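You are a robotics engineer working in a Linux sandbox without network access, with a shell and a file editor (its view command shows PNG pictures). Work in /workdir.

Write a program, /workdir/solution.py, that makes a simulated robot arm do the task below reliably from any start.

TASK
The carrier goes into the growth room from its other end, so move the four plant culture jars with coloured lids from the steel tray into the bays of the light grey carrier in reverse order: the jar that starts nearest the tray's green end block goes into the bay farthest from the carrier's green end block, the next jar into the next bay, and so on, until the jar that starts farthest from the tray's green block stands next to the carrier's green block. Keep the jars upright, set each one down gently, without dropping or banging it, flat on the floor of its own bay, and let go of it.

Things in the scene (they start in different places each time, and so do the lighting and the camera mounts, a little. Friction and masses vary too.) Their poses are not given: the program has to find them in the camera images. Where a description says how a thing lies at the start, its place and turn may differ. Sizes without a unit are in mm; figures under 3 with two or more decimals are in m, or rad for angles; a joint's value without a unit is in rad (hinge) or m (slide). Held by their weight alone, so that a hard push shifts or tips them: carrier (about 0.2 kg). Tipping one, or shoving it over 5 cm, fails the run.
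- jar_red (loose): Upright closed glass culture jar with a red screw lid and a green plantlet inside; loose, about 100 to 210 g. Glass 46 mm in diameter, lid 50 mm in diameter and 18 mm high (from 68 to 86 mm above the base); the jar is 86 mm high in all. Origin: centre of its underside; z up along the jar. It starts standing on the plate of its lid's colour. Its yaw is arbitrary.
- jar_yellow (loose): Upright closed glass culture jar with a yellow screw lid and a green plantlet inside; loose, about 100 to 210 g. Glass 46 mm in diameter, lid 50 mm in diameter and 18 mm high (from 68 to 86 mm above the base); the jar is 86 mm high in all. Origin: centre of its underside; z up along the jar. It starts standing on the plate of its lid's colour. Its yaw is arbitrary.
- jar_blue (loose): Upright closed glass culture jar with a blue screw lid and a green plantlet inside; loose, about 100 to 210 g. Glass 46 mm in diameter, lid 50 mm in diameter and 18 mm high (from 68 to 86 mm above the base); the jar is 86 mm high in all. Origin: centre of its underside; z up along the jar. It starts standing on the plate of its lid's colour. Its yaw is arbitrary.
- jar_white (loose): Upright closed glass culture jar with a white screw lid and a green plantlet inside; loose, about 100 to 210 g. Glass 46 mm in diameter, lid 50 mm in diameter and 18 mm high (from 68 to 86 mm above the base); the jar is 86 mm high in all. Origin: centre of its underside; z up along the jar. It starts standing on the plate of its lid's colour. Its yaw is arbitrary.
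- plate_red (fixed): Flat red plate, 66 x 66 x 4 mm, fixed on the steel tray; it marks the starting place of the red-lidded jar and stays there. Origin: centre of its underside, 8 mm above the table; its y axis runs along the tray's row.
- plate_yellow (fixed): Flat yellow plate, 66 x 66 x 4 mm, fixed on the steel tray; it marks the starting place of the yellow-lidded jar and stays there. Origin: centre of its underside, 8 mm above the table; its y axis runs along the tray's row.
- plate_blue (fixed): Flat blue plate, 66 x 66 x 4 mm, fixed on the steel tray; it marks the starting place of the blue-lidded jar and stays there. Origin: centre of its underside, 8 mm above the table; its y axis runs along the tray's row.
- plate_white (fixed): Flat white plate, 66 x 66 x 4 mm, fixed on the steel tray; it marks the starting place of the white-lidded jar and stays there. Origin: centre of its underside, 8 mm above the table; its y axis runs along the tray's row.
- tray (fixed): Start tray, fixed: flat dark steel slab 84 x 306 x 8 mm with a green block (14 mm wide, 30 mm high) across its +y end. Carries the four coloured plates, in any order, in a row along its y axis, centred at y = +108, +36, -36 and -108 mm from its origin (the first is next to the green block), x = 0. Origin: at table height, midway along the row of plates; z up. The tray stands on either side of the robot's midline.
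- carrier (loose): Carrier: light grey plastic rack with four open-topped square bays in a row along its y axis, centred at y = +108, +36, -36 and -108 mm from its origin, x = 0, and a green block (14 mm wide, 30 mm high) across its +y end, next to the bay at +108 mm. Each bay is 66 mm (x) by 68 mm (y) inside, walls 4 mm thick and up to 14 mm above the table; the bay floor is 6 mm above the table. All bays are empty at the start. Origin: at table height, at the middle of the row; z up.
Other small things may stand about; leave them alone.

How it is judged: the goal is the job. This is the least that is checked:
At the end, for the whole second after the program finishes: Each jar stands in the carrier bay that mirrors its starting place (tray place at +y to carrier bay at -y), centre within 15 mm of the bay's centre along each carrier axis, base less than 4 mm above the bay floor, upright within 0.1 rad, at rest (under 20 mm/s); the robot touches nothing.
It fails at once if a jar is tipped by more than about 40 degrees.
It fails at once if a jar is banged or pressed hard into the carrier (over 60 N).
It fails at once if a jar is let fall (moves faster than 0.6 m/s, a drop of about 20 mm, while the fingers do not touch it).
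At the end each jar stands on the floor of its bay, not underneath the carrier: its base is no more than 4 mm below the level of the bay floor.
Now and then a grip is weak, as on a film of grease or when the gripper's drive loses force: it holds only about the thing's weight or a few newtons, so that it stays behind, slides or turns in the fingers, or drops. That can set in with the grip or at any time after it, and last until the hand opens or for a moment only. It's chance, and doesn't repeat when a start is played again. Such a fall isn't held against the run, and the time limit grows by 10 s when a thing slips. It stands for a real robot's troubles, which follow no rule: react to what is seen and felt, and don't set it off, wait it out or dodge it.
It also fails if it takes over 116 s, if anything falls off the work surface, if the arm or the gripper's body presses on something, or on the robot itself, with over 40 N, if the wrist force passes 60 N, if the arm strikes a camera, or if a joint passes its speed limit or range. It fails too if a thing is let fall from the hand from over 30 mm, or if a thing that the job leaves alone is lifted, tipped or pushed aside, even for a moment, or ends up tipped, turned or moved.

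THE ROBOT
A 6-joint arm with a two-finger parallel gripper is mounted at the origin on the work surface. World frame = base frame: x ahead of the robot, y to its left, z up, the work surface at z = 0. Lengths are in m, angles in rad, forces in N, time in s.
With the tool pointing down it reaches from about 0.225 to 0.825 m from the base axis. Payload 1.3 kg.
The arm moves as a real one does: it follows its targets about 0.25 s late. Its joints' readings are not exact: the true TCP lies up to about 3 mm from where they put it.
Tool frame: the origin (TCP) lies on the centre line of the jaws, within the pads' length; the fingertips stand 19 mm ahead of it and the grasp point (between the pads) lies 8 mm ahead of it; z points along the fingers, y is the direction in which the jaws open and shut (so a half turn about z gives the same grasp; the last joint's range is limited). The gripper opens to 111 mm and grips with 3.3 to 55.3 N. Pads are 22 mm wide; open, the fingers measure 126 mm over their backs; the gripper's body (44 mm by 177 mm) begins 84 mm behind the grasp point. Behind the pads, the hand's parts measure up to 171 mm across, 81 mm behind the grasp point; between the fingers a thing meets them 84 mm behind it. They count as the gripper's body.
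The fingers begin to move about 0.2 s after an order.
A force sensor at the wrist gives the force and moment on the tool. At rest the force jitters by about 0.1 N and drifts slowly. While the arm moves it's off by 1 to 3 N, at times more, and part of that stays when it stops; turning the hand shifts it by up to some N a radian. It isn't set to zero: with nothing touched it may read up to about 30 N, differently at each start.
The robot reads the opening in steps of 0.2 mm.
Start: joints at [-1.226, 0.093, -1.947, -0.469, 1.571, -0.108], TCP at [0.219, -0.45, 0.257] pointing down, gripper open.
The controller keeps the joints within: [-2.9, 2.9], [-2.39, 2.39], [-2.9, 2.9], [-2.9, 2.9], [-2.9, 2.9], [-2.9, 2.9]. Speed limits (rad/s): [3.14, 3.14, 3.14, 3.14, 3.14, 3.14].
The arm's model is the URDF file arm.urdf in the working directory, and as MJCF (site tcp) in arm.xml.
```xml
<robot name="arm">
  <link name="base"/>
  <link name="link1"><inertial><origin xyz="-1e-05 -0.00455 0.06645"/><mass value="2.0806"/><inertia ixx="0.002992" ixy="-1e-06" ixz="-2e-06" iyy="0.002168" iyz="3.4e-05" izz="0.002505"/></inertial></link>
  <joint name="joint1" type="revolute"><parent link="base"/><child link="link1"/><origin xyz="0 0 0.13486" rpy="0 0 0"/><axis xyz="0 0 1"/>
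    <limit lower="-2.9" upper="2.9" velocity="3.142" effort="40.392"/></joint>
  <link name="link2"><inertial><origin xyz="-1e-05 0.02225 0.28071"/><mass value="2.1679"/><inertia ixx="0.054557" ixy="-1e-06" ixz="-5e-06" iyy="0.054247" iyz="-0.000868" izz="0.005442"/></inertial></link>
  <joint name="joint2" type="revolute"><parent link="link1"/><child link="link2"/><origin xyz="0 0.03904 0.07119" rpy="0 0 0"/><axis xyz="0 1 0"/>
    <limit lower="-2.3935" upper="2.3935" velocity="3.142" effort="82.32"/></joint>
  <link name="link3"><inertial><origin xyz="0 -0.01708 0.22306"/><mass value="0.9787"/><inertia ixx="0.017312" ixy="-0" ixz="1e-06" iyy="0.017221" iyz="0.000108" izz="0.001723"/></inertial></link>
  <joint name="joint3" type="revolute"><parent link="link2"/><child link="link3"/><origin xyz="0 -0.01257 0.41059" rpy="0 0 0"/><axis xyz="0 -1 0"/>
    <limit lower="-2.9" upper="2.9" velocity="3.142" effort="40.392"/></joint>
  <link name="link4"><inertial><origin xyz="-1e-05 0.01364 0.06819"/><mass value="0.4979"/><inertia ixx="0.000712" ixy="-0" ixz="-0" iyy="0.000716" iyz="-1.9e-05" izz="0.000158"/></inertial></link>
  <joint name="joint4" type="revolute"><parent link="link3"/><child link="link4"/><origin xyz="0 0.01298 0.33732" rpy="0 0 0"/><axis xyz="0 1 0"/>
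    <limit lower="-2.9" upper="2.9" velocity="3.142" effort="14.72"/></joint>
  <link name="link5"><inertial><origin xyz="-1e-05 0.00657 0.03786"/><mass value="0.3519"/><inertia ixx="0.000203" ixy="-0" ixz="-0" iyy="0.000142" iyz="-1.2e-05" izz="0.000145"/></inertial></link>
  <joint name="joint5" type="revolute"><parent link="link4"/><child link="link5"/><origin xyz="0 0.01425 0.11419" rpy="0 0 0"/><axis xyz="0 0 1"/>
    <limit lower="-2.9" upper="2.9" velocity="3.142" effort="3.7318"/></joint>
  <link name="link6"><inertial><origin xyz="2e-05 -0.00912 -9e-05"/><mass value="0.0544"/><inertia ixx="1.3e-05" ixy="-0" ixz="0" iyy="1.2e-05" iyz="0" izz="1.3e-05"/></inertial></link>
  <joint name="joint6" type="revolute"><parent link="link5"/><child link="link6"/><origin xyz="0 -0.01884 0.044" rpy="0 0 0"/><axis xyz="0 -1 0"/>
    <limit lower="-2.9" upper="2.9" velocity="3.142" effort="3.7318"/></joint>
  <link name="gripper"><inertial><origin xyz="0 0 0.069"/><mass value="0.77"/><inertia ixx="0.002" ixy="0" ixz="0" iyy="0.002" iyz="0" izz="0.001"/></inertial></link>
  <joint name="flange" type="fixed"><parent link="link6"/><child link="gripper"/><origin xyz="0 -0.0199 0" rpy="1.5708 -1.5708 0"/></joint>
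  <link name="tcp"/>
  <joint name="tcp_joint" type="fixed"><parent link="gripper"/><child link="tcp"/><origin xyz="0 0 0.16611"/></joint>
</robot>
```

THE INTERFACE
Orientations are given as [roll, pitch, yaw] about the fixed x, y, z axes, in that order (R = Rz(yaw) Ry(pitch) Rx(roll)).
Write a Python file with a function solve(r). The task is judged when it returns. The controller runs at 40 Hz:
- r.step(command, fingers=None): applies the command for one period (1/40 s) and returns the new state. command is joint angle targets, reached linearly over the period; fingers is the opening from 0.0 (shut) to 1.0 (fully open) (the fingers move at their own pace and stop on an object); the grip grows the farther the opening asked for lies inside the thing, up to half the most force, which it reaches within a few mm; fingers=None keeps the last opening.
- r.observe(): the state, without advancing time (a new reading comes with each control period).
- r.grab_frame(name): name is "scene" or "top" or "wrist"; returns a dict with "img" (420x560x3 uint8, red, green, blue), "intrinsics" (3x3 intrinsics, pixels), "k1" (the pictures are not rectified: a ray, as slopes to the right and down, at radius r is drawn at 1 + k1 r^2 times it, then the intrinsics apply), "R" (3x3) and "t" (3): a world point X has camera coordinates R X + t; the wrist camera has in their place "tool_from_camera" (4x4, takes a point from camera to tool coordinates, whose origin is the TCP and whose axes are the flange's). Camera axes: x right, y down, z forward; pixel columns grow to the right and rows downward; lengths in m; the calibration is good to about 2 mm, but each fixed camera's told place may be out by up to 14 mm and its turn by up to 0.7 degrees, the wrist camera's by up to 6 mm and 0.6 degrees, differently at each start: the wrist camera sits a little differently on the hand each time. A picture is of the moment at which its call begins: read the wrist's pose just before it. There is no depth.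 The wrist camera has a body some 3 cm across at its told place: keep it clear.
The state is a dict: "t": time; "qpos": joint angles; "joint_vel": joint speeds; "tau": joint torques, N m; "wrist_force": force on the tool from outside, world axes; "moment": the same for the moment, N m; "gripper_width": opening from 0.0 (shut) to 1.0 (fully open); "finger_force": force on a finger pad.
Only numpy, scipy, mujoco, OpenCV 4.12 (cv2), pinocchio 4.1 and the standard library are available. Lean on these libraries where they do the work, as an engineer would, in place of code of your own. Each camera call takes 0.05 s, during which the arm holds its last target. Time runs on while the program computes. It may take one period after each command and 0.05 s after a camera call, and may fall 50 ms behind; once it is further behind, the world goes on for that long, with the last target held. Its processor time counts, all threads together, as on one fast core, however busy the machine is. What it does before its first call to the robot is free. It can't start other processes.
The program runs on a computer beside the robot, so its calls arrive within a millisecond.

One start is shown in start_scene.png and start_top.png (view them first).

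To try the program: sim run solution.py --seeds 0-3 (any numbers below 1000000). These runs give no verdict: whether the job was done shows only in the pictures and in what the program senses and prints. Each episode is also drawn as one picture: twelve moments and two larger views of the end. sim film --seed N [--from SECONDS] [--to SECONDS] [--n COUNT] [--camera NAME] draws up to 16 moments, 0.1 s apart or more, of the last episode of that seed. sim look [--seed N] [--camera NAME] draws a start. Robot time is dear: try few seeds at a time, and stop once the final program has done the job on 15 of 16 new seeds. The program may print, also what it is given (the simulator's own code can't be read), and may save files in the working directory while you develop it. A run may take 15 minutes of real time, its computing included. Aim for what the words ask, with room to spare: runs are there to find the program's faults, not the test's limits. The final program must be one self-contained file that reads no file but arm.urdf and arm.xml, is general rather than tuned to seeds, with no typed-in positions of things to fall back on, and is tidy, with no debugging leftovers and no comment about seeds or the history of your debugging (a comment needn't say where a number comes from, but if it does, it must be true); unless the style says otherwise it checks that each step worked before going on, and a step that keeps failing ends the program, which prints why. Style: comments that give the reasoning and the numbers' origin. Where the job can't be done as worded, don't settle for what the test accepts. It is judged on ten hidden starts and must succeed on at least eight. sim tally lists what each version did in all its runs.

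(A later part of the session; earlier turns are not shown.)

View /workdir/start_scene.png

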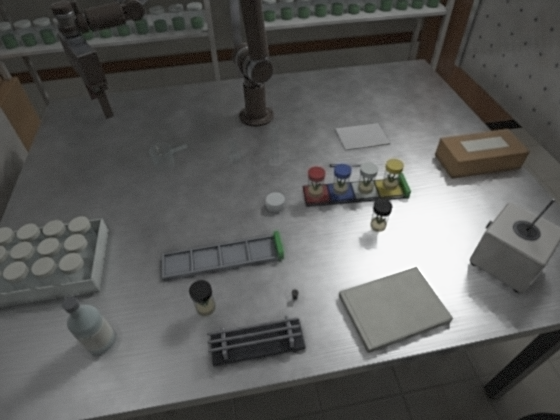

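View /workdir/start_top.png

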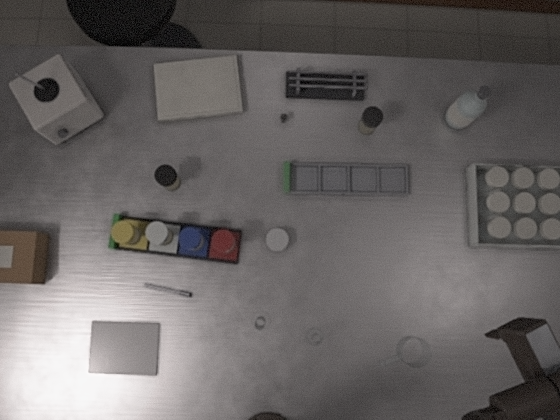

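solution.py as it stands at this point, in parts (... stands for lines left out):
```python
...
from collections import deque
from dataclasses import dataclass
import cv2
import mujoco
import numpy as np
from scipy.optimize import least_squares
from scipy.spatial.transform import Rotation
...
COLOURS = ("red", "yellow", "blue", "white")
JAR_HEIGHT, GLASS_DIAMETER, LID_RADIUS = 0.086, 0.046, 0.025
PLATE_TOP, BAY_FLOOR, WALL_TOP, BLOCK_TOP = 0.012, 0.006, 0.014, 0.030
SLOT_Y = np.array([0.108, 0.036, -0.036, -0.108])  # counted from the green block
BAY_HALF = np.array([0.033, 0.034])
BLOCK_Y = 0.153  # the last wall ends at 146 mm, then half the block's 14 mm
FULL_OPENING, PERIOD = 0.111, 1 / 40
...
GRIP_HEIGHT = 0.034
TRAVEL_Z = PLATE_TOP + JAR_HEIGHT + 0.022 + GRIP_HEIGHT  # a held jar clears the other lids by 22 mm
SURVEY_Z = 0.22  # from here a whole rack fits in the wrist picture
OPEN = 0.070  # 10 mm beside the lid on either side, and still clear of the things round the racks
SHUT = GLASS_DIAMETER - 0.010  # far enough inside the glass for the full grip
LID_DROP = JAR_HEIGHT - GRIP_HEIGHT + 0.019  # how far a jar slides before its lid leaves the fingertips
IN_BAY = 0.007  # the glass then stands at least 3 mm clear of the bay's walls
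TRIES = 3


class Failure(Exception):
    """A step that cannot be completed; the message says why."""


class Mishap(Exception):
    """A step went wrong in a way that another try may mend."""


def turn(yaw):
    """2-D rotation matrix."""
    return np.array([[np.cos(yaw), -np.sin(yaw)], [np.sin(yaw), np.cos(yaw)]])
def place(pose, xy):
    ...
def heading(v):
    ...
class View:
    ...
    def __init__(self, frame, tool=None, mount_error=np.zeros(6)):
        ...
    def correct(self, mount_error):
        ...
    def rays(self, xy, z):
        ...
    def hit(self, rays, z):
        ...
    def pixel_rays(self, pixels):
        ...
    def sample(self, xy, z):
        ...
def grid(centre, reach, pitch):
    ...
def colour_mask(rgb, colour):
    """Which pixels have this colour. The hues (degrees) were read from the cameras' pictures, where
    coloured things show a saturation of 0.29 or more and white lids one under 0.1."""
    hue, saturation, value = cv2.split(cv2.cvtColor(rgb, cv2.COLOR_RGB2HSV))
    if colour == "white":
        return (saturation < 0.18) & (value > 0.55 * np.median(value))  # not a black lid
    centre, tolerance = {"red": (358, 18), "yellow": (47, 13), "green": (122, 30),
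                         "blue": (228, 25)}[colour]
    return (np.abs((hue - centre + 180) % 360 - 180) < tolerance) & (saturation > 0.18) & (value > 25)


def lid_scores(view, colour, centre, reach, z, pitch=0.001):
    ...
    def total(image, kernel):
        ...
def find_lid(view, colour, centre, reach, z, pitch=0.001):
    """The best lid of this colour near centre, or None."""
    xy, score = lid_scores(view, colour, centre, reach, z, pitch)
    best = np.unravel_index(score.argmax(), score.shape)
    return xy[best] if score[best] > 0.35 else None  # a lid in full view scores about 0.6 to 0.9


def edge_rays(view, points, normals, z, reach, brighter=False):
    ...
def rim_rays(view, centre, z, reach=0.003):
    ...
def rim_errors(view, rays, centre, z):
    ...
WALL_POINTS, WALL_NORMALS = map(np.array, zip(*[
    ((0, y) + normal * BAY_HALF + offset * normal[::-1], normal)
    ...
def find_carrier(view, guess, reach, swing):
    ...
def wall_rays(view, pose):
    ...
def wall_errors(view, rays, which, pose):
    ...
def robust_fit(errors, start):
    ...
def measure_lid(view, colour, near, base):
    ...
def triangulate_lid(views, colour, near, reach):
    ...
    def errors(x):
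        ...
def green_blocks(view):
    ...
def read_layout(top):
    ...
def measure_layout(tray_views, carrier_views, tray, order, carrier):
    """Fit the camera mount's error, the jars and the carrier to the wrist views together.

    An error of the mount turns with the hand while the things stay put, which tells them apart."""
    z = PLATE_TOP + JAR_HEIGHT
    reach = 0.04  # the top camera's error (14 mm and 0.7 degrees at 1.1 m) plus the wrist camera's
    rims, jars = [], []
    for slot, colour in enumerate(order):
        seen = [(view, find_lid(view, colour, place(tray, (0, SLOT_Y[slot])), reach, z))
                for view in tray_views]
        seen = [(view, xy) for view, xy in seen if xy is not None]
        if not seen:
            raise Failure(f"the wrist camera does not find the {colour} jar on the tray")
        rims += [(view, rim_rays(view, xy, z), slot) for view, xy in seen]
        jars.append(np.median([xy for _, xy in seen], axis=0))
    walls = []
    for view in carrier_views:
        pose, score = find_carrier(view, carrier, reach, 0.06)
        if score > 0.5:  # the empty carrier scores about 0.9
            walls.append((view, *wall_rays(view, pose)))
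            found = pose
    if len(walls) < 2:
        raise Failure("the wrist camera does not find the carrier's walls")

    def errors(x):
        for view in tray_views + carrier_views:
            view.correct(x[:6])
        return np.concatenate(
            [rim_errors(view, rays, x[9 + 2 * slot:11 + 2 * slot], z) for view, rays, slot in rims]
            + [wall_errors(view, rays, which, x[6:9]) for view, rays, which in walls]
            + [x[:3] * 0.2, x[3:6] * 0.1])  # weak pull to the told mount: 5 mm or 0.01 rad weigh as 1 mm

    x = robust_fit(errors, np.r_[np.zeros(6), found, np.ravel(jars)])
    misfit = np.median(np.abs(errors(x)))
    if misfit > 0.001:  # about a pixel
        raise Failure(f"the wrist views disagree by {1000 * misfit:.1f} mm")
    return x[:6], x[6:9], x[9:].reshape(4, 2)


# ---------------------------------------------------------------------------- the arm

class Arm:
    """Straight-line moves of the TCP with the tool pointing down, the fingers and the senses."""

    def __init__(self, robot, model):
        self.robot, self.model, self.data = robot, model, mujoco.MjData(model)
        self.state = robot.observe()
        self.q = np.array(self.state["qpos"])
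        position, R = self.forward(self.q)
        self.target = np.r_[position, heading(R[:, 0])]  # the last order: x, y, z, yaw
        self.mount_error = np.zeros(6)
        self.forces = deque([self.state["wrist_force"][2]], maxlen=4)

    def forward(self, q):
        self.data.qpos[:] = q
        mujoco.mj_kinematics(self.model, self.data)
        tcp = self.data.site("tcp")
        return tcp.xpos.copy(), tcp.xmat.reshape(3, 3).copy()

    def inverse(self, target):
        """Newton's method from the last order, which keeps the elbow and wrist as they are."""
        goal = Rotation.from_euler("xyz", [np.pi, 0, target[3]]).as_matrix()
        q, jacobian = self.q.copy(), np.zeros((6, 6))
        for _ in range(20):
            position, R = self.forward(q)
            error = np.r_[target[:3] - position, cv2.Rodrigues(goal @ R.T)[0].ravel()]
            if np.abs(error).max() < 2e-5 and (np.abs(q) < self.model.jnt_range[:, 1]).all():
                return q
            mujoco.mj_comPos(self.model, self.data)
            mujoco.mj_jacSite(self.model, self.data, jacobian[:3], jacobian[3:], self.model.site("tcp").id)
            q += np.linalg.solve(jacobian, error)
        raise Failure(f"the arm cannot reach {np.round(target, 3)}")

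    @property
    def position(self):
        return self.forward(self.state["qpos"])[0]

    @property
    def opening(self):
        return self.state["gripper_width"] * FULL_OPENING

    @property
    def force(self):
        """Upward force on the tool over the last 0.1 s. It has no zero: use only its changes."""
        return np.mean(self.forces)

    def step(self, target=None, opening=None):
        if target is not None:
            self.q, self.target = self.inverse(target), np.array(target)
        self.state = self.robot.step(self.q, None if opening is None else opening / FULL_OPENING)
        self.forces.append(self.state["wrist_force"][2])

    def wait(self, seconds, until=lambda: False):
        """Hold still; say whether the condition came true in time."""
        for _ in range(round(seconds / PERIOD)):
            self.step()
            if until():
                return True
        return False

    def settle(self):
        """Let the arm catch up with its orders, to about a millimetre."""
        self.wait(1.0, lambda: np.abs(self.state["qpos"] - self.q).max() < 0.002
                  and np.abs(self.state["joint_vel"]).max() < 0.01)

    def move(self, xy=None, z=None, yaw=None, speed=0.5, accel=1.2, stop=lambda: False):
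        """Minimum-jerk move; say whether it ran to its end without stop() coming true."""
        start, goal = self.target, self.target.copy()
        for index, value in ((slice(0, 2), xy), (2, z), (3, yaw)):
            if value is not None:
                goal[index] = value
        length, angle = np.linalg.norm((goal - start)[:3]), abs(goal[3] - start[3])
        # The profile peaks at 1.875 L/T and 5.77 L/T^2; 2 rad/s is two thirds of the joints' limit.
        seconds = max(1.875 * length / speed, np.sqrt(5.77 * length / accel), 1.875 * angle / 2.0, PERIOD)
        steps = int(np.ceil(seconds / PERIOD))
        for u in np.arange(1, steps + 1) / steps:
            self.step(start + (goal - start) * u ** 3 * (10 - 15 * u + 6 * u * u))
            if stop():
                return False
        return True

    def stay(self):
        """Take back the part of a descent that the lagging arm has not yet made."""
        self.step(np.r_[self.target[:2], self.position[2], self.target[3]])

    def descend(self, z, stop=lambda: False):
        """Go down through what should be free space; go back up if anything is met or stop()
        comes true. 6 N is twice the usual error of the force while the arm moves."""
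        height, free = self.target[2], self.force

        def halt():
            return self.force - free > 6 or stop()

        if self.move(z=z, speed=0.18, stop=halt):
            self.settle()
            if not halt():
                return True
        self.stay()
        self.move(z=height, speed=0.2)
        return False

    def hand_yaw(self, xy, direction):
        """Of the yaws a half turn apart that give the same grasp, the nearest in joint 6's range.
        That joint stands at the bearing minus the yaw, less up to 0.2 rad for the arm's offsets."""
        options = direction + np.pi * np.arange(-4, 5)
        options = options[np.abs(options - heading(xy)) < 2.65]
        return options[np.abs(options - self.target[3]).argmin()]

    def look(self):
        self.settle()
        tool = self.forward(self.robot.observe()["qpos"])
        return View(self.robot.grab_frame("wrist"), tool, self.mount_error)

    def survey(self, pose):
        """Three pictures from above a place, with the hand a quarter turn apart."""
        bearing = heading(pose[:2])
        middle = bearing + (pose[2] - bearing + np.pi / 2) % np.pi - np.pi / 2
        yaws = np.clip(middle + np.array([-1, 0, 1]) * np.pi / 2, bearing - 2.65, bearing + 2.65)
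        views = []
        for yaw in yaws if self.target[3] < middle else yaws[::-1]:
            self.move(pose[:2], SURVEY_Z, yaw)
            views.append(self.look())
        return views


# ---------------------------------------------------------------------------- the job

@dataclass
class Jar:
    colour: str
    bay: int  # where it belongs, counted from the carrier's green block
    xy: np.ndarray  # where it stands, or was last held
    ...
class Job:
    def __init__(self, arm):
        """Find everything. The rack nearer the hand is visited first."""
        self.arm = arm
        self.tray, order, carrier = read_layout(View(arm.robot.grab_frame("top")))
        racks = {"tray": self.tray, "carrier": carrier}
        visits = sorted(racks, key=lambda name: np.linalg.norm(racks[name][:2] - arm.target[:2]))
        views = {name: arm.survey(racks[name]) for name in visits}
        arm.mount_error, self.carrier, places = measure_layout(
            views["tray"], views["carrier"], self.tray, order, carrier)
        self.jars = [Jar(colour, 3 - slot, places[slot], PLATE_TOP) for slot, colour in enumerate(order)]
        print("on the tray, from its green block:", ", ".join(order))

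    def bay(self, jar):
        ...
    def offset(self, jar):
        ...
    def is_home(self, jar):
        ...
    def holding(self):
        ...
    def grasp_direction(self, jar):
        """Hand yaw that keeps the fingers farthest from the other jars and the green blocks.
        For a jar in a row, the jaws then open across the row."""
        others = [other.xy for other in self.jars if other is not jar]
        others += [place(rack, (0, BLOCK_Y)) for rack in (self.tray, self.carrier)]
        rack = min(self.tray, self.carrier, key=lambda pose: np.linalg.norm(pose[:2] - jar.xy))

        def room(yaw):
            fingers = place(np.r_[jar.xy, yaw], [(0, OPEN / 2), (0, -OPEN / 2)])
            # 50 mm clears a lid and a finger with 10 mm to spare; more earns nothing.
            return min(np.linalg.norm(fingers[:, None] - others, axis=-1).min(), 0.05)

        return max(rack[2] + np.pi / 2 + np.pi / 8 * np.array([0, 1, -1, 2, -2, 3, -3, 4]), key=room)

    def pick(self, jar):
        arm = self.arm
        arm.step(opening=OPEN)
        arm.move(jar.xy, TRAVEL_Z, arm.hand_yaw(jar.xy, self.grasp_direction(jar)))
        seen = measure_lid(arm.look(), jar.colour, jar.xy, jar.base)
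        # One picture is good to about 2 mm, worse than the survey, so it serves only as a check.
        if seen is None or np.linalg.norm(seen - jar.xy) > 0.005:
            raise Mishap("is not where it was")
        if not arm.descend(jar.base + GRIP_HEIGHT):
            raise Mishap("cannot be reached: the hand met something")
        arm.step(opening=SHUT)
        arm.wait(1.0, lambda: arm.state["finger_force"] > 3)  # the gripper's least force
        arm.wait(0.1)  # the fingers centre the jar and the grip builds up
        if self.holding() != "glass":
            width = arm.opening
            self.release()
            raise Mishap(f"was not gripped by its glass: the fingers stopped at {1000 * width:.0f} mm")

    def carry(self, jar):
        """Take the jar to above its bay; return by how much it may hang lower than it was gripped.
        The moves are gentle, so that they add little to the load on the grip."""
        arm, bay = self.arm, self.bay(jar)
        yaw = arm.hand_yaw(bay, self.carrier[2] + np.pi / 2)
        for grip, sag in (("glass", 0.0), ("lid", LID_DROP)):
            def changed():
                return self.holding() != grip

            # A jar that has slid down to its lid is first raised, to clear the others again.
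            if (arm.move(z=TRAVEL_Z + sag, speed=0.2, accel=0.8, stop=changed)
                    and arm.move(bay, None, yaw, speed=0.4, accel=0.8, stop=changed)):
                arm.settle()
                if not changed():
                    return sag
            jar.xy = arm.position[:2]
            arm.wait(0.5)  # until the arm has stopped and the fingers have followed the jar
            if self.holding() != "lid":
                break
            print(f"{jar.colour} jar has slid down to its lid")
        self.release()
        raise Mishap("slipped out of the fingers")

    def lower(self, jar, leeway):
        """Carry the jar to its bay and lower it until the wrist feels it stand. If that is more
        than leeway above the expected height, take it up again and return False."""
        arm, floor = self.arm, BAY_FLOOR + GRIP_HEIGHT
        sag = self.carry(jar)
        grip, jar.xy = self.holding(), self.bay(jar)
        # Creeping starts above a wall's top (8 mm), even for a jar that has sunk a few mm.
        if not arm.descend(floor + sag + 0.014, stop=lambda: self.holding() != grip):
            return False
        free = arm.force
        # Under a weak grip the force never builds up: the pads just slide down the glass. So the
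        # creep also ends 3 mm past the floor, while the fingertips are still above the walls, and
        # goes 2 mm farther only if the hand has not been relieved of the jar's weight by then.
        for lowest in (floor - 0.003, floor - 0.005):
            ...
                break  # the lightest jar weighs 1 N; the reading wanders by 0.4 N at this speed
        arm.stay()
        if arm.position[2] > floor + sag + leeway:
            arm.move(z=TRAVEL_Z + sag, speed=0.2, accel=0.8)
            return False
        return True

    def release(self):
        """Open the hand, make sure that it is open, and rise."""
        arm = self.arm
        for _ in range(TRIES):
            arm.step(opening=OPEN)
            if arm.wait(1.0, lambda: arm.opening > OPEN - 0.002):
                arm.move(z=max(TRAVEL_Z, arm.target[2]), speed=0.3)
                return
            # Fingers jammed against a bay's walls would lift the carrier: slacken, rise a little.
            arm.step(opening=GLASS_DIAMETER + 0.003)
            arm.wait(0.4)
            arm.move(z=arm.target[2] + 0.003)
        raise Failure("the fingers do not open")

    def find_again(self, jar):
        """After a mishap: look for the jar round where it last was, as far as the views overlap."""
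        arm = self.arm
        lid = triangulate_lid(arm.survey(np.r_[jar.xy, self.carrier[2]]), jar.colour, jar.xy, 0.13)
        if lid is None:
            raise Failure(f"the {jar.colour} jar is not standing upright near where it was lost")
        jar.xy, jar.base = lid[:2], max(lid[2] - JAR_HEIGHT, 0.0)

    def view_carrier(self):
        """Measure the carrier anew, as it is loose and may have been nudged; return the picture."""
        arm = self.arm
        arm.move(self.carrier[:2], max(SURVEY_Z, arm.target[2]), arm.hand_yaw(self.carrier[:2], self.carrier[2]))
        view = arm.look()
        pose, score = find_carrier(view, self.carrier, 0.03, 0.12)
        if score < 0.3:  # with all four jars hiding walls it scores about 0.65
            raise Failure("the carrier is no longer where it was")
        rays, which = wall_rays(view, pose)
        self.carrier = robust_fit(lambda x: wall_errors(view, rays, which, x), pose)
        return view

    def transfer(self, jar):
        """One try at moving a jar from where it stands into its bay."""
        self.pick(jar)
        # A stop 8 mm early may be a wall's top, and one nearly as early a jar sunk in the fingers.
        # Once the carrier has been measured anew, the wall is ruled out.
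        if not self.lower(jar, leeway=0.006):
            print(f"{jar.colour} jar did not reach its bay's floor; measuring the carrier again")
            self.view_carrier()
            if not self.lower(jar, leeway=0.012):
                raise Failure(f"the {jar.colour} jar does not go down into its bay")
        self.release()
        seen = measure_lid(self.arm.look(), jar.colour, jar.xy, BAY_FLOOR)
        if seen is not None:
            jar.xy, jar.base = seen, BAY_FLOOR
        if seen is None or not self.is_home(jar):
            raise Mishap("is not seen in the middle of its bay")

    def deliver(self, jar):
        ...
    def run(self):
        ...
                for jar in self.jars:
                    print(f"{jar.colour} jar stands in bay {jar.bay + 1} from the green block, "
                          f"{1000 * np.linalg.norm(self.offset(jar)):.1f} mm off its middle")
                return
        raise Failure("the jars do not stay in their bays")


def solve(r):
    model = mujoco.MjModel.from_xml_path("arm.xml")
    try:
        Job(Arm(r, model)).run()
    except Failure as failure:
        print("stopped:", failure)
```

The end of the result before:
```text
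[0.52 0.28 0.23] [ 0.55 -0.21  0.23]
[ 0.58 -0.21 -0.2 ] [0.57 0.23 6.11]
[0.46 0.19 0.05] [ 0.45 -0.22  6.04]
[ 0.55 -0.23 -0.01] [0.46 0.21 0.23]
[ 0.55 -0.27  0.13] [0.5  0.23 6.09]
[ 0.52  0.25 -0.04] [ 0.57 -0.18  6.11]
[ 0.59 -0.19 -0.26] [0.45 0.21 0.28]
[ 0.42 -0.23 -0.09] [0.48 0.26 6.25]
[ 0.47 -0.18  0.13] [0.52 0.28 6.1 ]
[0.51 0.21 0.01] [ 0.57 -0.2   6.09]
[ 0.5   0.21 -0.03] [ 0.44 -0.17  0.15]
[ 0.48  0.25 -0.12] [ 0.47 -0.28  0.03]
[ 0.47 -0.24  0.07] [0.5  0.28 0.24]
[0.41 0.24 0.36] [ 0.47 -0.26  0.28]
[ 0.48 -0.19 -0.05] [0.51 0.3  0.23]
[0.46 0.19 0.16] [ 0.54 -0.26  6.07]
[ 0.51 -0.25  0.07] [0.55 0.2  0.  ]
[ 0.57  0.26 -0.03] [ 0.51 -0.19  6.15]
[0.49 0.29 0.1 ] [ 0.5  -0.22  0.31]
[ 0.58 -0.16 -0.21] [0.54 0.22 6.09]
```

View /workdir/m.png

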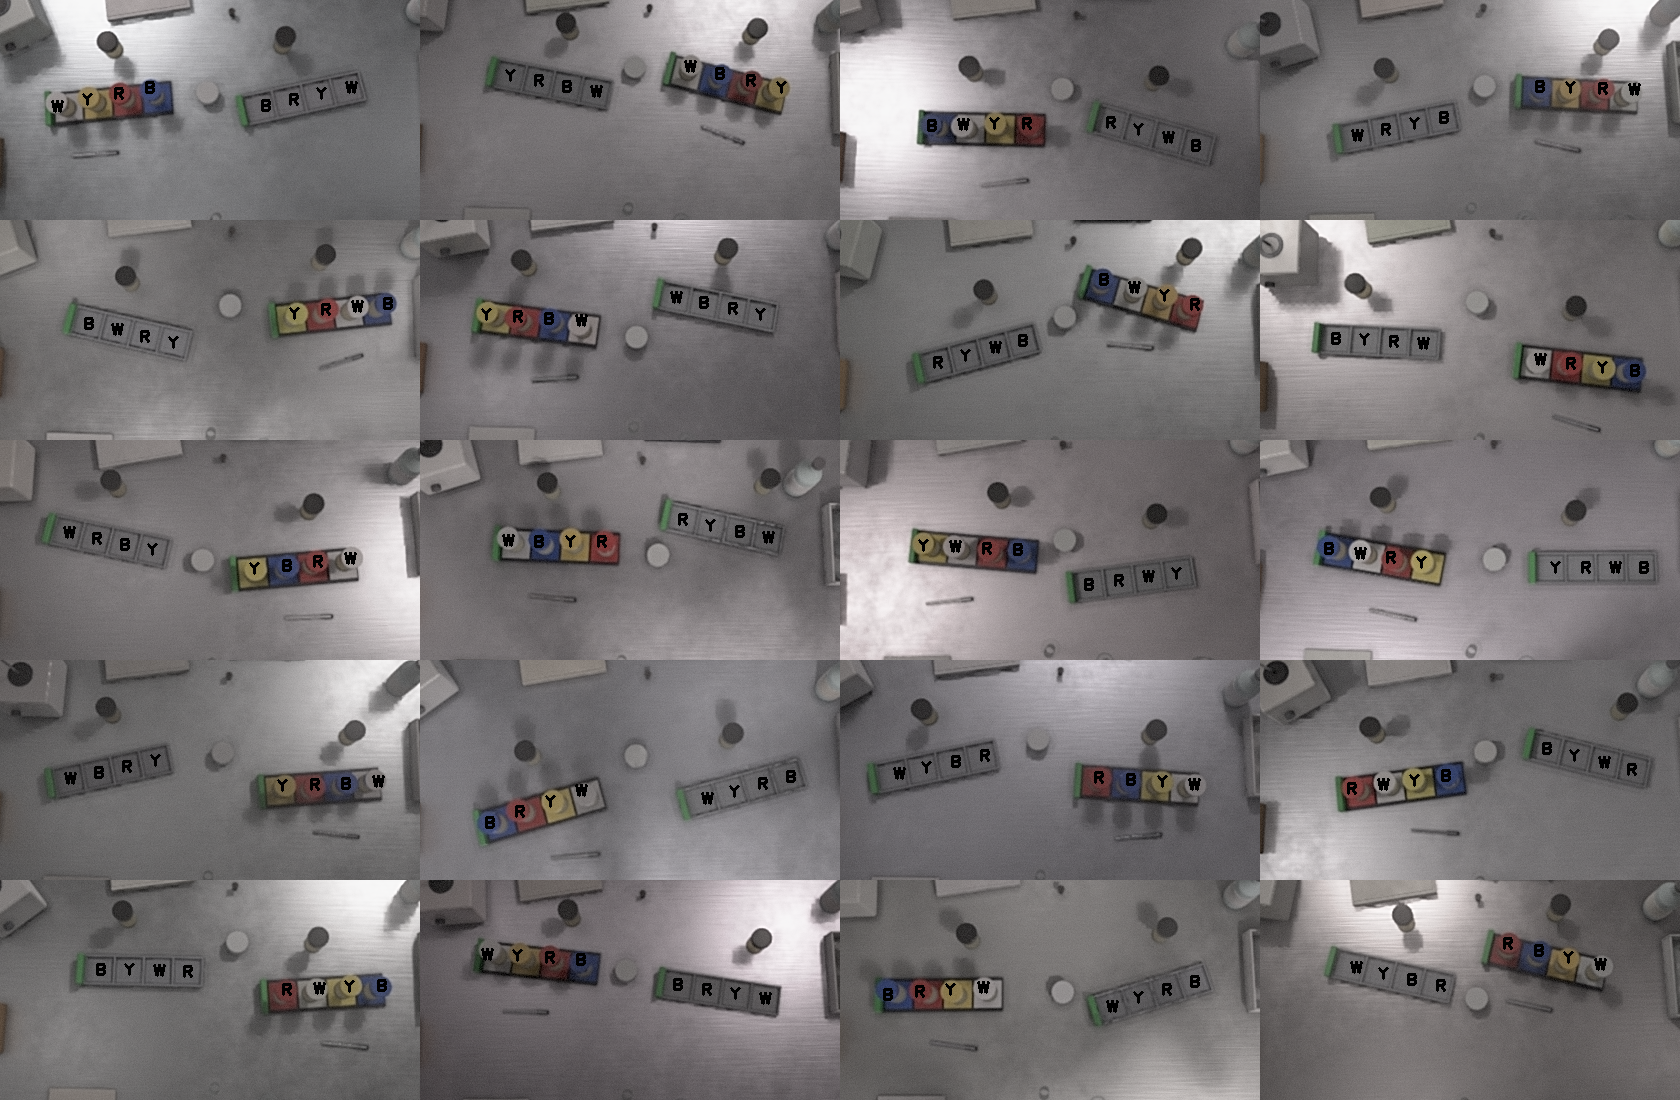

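```bash
cd /workdir; cat > t9.py <<'E'
import pickle,glob,cv2,numpy as np
from solution import *
f=dict(pickle.load(open(sorted(glob.glob('data/s_*'))[0],'rb'))['top']); S={c:[] for c in COLOURS+('green',)}; sc=[]
for fn in sorted(glob.glob('pics/look_*')):
    f['img']=cv2.imread(fn)[...,::-1].copy(); v=View(f); tray,order,car=read_layout(v)
    for y,n in zip(SLOT_Y,order):
        S[n].append(cv2.cvtColor(v.sample(grid(place(tray,(0,y)),.008,.002),.098)[0].mean((0,1))[None,None],cv2.COLOR_RGB2HSV)[0,0])
        sc.append(lid_scores(v,n,place(tray,(0,y)),.02,.098,.002)[1].max())
    S['green'].append(cv2.cvtColor(v.sample(grid(place(car,(0,.153)),.002,.001),.03)[0].mean((0,1))[None,None],cv2.COLOR_RGB2HSV)[0,0])
for c in S: a=np.array(S[c]); a[:,0]=(a[:,0]+60)%360-60; print(c,a.min(0).round(2),a.max(0).round(2))
print(np.sort(sc)[:8])
E
python3 t9.py
```

```text
red [-0.99  0.4  93.89] [  0.88   0.56 131.84]
yellow [ 37.82   0.36 106.44] [ 51.89   0.46 162.1 ]
blue [225.41   0.33  80.78] [231.03   0.52 120.77]
white [-5.8200e+00  4.0000e-02  1.0825e+02] [3.7700e+01 7.0000e-02 1.6225e+02]
green [8.928e+01 1.000e-02 6.753e+01] [273.12   0.33 126.24]
[0.48699976 0.50772756 0.52558213 0.5260146  0.52859572 0.53605844
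 0.55522547 0.56634744]
```

```bash
cd /workdir; sed -i 's/"yellow": (47, 13)/"yellow": (46, 15)/; s/scores about 0.6 to 0.9/scores about 0.5 to 0.9/' solution.py; sim run solution.py --seeds 100-103
```

```text
seed 100: ran (67.34 s, 0.34 s of it while the program computed)
  peaks (forces smoothed over 0.04 s; joint_speed as a share of its limit): {'wrist_N': 3.0, 'joint_speed': 0.67}
  printed:
    on the tray, from its green block: blue, red, yellow, white
    blue jar stands in bay 4 from the green block, 6.7 mm off its middle
    red jar stands in bay 3 from the green block, 2.1 mm off its middle
    yellow jar stands in bay 2 from the green block, 2.6 mm off its middle
    white jar stands in bay 1 from the green block, 3.0 mm off its middle
seed 101: ran (66.66 s, 0.33 s of it while the program computed)
  peaks (forces smoothed over 0.04 s; joint_speed as a share of its limit): {'wrist_N': 3.12, 'joint_speed': 0.67}
  printed:
    on the tray, from its green block: white, yellow, blue, red
    white jar stands in bay 4 from the green block, 1.9 mm off its middle
    yellow jar stands in bay 3 from the green block, 1.8 mm off its middle
    blue jar stands in bay 2 from the green block, 2.1 mm off its middle
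    red jar stands in bay 1 from the green block, 2.5 mm off its middle
seed 102: ran (66.28 s, 0.35 s of it while the program computed)
  peaks (forces smoothed over 0.04 s; joint_speed as a share of its limit): {'wrist_N': 3.39, 'joint_speed': 0.67}
  printed:
    on the tray, from its green block: red, yellow, white, blue
    red jar stands in bay 4 from the green block, 2.6 mm off its middle
    yellow jar stands in bay 3 from the green block, 1.8 mm off its middle
    white jar stands in bay 2 from the green block, 1.8 mm off its middle
    blue jar stands in bay 1 from the green block, 2.3 mm off its middle
seed 103: ran (67.33 s, 0.33 s of it while the program computed)
  peaks (forces smoothed over 0.04 s; joint_speed as a share of its limit): {'wrist_N': 3.56, 'joint_speed': 0.6}
  printed:
    on the tray, from its green block: red, white, yellow, blue
    red jar stands in bay 4 from the green block, 0.5 mm off its middle
    white jar stands in bay 3 from the green block, 0.6 mm off its middle
    yellow jar stands in bay 2 from the green block, 0.5 mm off its middle
    blue jar stands in bay 1 from the green block, 1.0 mm off its middle
seed 100 drawn, picture: /workdir/pics/film_17_100.png
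seed 101 drawn, picture: /workdir/pics/film_17_101.png
seed 102 drawn, picture: /workdir/pics/film_17_102.png
seed 103 drawn, picture: /workdir/pics/film_17_103.png
4 run
```

View /workdir/pics/film_17_100.png

```bash
cd /workdir; sim film --seed 100 --from 14 --to 26 --n 16 --camera wrist
```

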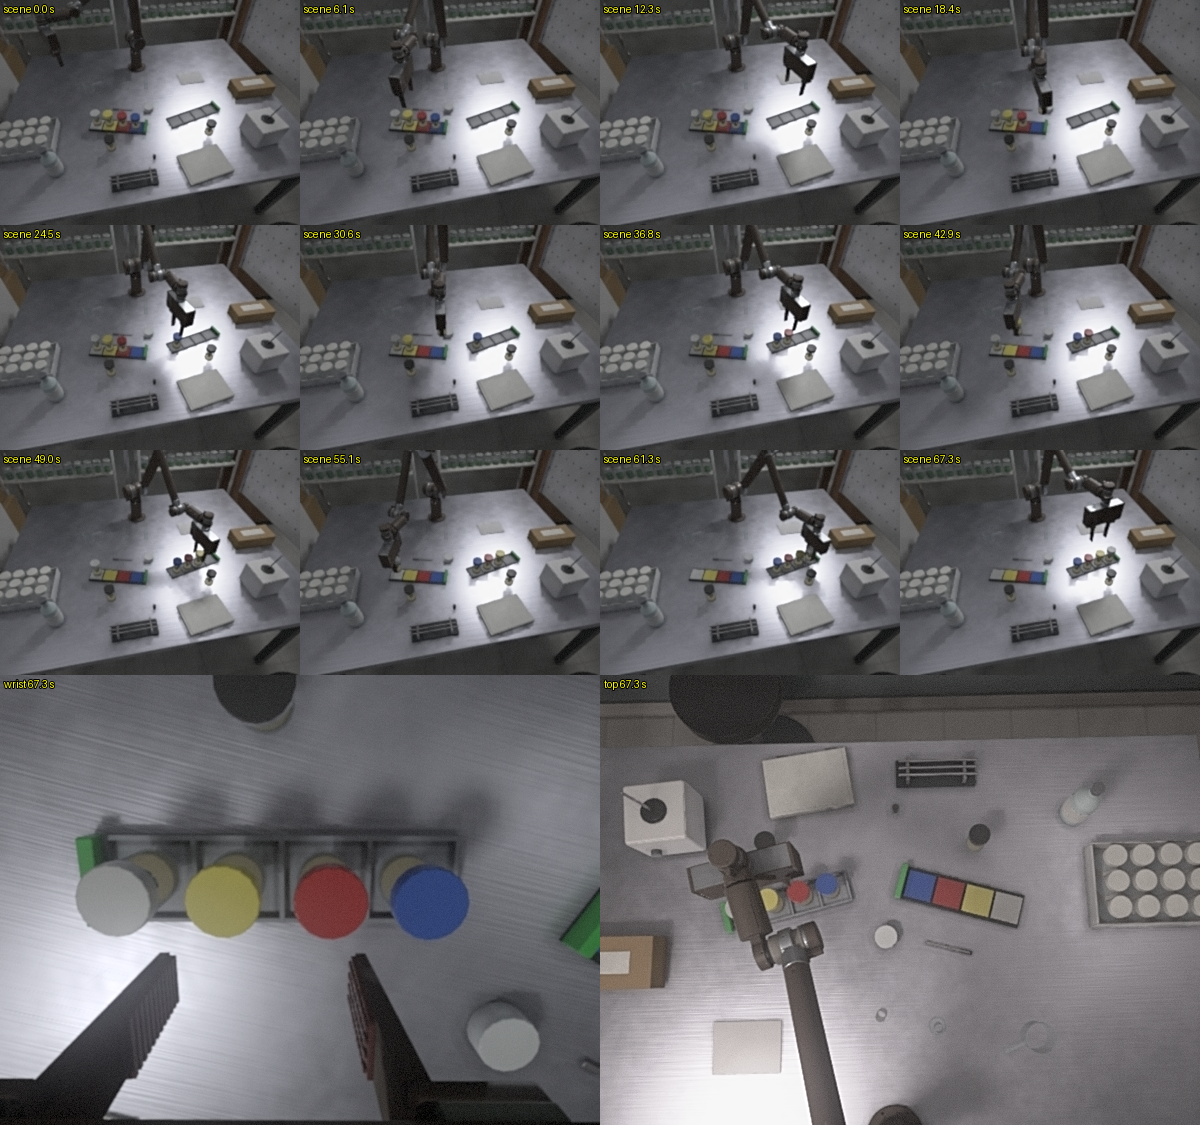

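```text
picture: /workdir/pics/part_0_100.png
```

View /workdir/pics/part_0_100.png

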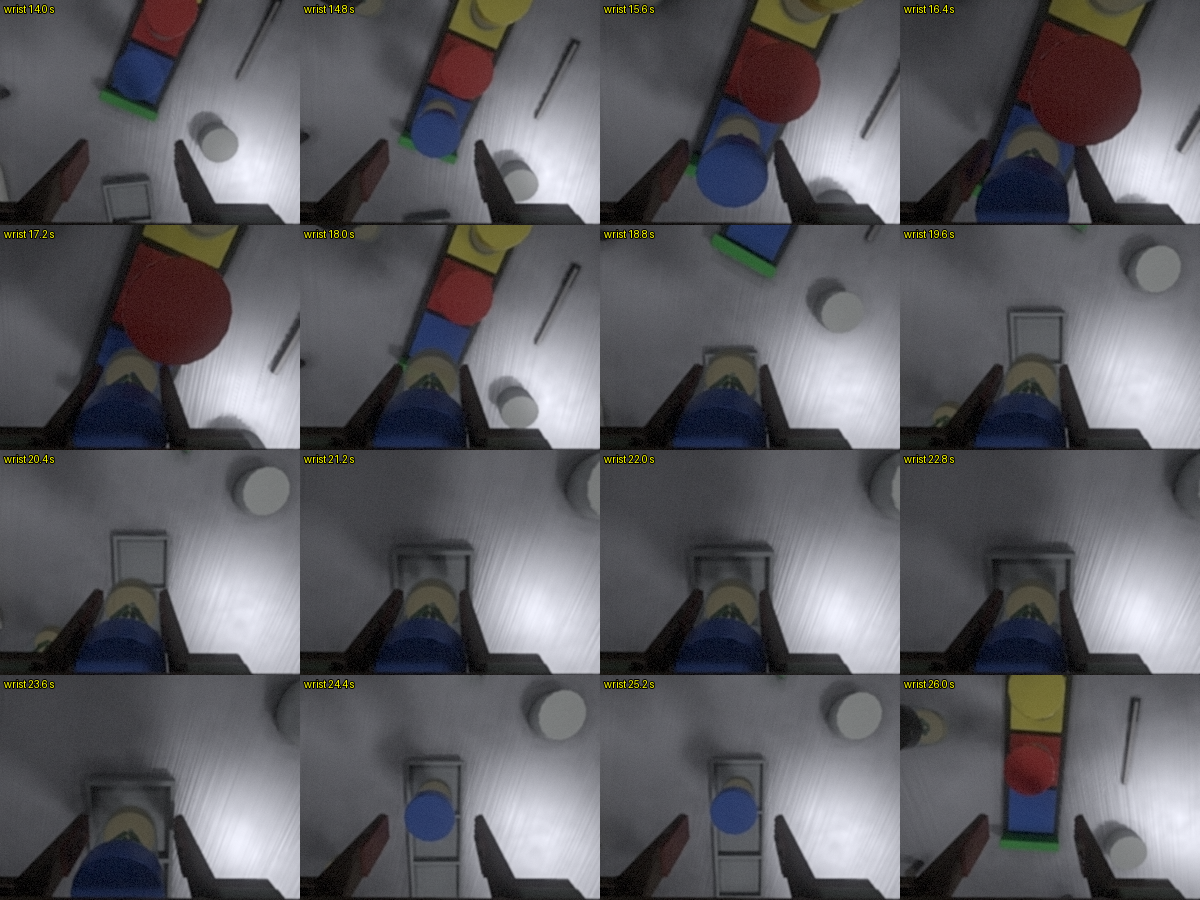

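```bash
cd /workdir; python3 - <<'E'
s=open('solution.py').read()
def rep(a,b):
    global s
    assert a in s,a
    s=s.replace(a,b)
def between(a,b,new):
    global s
    i=s.index(a); j=s.index(b,i); s=s[:i]+new+s[j:]
between("class Mishap","def turn(","")
rep("""    xy: np.ndarray  # where it stands""","""    start: np.ndarray  # its place on the tray
    xy: np.ndarray  # where it stands""")
rep("""        self.jars = [Jar(colour, 3 - slot, places[slot], PLATE_TOP) for slot, colour in enumerate(order)]
""","""        self.tray[:2] = places.mean(0)
        self.jars = [Jar(colour, 3 - slot, places[slot], places[slot], PLATE_TOP)
                     for slot, colour in enumerate(order)]
""")
rep("""        others += [place(rack, (0, BLOCK_Y)) for rack in (self.tray, self.carrier)]
""","""        others += [place(rack, (x, BLOCK_Y)) for rack in (self.tray, self.carrier)
                   for x in np.linspace(-0.042, 0.042, 7)]  # as wide as the tray
""")
between("    def pick(","    def release(",'''    def pick(self, jar):
        """Grip a jar by its glass. If that fails, leave the hand open above it and say what went wrong."""
        arm = self.arm
        arm.step(opening=OPEN)
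        arm.move(jar.xy, TRAVEL_Z, arm.hand_yaw(jar.xy, self.grasp_direction(jar)))
        seen = measure_lid(arm.look(), jar.colour, jar.xy, jar.base)
        # One picture is good to about 2 mm, worse than the survey, so it serves only as a check.
        if seen is None or np.linalg.norm(seen - jar.xy) > 0.005:
            return "is not where it was"
        if not arm.descend(jar.base + GRIP_HEIGHT):
            return "cannot be reached: the hand met something"
        arm.step(opening=SHUT)
        arm.wait(1.0, lambda: arm.state["finger_force"] > 3)  # the gripper's least force
        arm.wait(0.1)  # the fingers centre the jar and the grip builds up
        if self.holding() != "glass":
            self.release()
            return "was not gripped by its glass"
        return None

    def bring(self, jar, xy, base, rack):
        """Carry the held jar to a place on a rack and lower it until the wrist feels it stand.
        Return how far above the expected height that was; infinity if the jar slid or met
        something on the way."""
        arm, grip, floor = self.arm, self.holding(), base + GRIP_HEIGHT
        sag = LID_DROP if grip == "lid" else 0.0  # how much lower than when gripped it may hang

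        def slid():
            return self.holding() != grip

        # The moves are gentle, so that they add little to the load on the grip.
        arrived = (arm.move(z=TRAVEL_Z + sag, speed=0.2, accel=0.8, stop=slid)
                   and arm.move(xy, None, arm.hand_yaw(xy, rack[2] + np.pi / 2), 0.4, 0.8, stop=slid))
        jar.xy = arm.position[:2]
        arm.settle()
        # Creeping starts above a wall's top (8 mm), even for a jar that has sunk a few mm.
        if not (arrived and arm.descend(floor + sag + 0.014, stop=slid)):
            return np.inf
        jar.xy, jar.base, free = xy, base, arm.force
        # Under a weak grip the force never builds up: the pads just slide down the glass. So the
        # creep also ends 3 mm past the floor, while the fingertips are still above the walls, and
        # goes 2 mm farther only if the hand has not been relieved of the jar's weight by then.
        for lowest in (floor - 0.003, floor - 0.005):
            while arm.target[2] > lowest and arm.force - free < 2.0:
                arm.step(arm.target - [0, 0, 0.010 * PERIOD, 0])
            if arm.wait(0.4, lambda: arm.force - free > 2.0) or arm.force - free > 0.6:
                break  # the lightest jar weighs 1 N; the reading wanders by 0.4 N at this speed
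        arm.stay()
        return arm.position[2] - floor

''')
between("    def find_again(","    def view_carrier",'''    def locate(self, jar, view=None):
        """Measure where a jar stands: from the given picture if that shows it in its expected
        place, else from new ones of the 130 mm round it (about as far as they overlap)."""
        seen = None if view is None else measure_lid(view, jar.colour, jar.xy, jar.base)
        if seen is not None:
            jar.xy = seen
            return
        lid = triangulate_lid(self.arm.survey(np.r_[jar.xy, self.carrier[2]]), jar.colour, jar.xy, 0.13)
        if lid is None:
            raise Failure(f"the {jar.colour} jar is not standing upright near where it last was")
        jar.xy, jar.base = lid[:2], max(lid[2] - JAR_HEIGHT, 0.0)

''')
between("    def transfer(","def solve(",'''    def put_back(self, jar):
        """Stand a jar on its plate again, from where it can be gripped afresh. One that has slid,
        or that stops above the bay's floor, may sit askew in the fingers, and if let go in the bay
        it could be left leaning on a wall."""
        for _ in range(TRIES):
            if not self.holding():
                print(f"{jar.colour} jar slipped out of the fingers")
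                self.release()
                self.locate(jar)
                return
            print(f"{jar.colour} jar slid or met something; it goes back to its plate")
            if np.isfinite(self.bring(jar, jar.start, PLATE_TOP, self.tray)):
                self.release()
                self.locate(jar, self.arm.look())
                return
        raise Failure(f"the {jar.colour} jar cannot be put down")

    def deliver(self, jar):
        """Move a jar from where it stands into its bay, and see that it is there."""
        for _ in range(TRIES):
            trouble = self.pick(jar)
            if trouble:
                print(f"{jar.colour} jar {trouble}")
                self.locate(jar)
            # On a wall's top the jar stops 8 mm early; sunk onto its lid, 2 mm early.
            elif self.bring(jar, self.bay(jar), BAY_FLOOR, self.carrier) < 0.006:
                self.release()
                self.locate(jar, self.arm.look())
            else:
                self.put_back(jar)
                self.view_carrier()
            if self.is_home(jar):
                return
            print(f"{jar.colour} jar is not yet in the middle of its bay")
        raise Failure(f"the {jar.colour} jar is not in its bay after {TRIES} tries")

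    def run(self):
        """Deliver the jars, then check them all against the carrier in one picture."""
        pending = self.jars
        for _ in range(TRIES):
            for jar in pending:
                self.deliver(jar)
            view = self.view_carrier()
            for jar in self.jars:
                self.locate(jar, view)
            pending = [jar for jar in self.jars if not self.is_home(jar)]
            if not pending:
                for jar in self.jars:
                    print(f"{jar.colour} jar stands in bay {jar.bay + 1} from the green block, "
                          f"{1000 * np.linalg.norm(self.offset(jar)):.1f} mm off its middle")
                return
        raise Failure("the jars do not stay in their bays")


''')
rep("arm.move(self.carrier[:2], max(SURVEY_Z, arm.target[2]), arm.hand_yaw","arm.move(self.carrier[:2], SURVEY_Z, arm.hand_yaw")
open('solution.py','w').write(s)
E
cat > inj.py <<'E'

_bring = Job.bring; _done = set()
def _inj(self, jar, xy, base, rack):
    k = 3 - jar.bay; arm = self.arm
    if k not in _done:
        _done.add(k); mode = MODES[int(self.tray[1] > 0)].get(k)
        if mode == 'lid':
            arm.step(opening=.056); arm.wait(.4); arm.move(z=.09); arm.settle(); arm.step(opening=SHUT); arm.wait(.5)
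            h = self.holding; self.holding = lambda: (setattr(self, 'holding', h), 'glass')[1]
        if mode == 'behind':
            arm.step(opening=.056); arm.wait(.4); arm.move(z=.135); arm.settle(); arm.step(opening=SHUT); arm.wait(.5)
            h = self.holding; self.holding = lambda: (setattr(self, 'holding', h), 'glass')[1]
        if mode == 'wall': self.carrier = self.carrier + [.016, 0, 0]; xy = self.bay(jar)
        if mode == 'off': xy = xy + [.0085, 0]
    return _bring(self, jar, xy, base, rack)
MODES = [{0: 'lid', 2: 'off'}, {0: 'wall', 3: 'behind'}]
Job.bring = _inj
E
cat solution.py inj.py rec.py > devinj.py; sim run devinj.py --seeds 100,5 2>&1 || true
```

```text
seed 100: ran (94.32 s, 0.4 s of it while the program computed)
  peaks (forces smoothed over 0.04 s; joint_speed as a share of its limit): {'wrist_N': 3.44, 'joint_speed': 0.7}
  printed:
    on the tray, from its green block: blue, red, yellow, white
    blue jar slid or met something; it goes back to its plate
    blue jar is not yet in the middle of its bay
    yellow jar is not yet in the middle of its bay
    blue jar stands in bay 4 from the green block, 1.0 mm off its middle
    red jar stands in bay 3 from the green block, 2.0 mm off its middle
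    yellow jar stands in bay 2 from the green block, 2.3 mm off its middle
    white jar stands in bay 1 from the green block, 2.9 mm off its middle
    data/r_1799225031586.pkl
seed 5: ran (106.63 s, 0.46 s of it while the program computed)
  peaks (forces smoothed over 0.04 s; joint_speed as a share of its limit): {'wrist_N': 4.13, 'joint_speed': 0.82}
  printed:
    on the tray, from its green block: blue, white, yellow, red
    blue jar slid or met something; it goes back to its plate
    blue jar is not yet in the middle of its bay
    red jar slipped out of the fingers
    red jar is not yet in the middle of its bay
    blue jar stands in bay 4 from the green block, 0.7 mm off its middle
    white jar stands in bay 3 from the green block, 0.9 mm off its middle
    yellow jar stands in bay 2 from the green block, 2.2 mm off its middle
    red jar stands in bay 1 from the green block, 3.0 mm off its middle
    data/r_1799225036701.pkl
seed 5 drawn, picture: /workdir/pics/film_19_5.png
seed 100 drawn, picture: /workdir/pics/film_19_100.png
2 run
```

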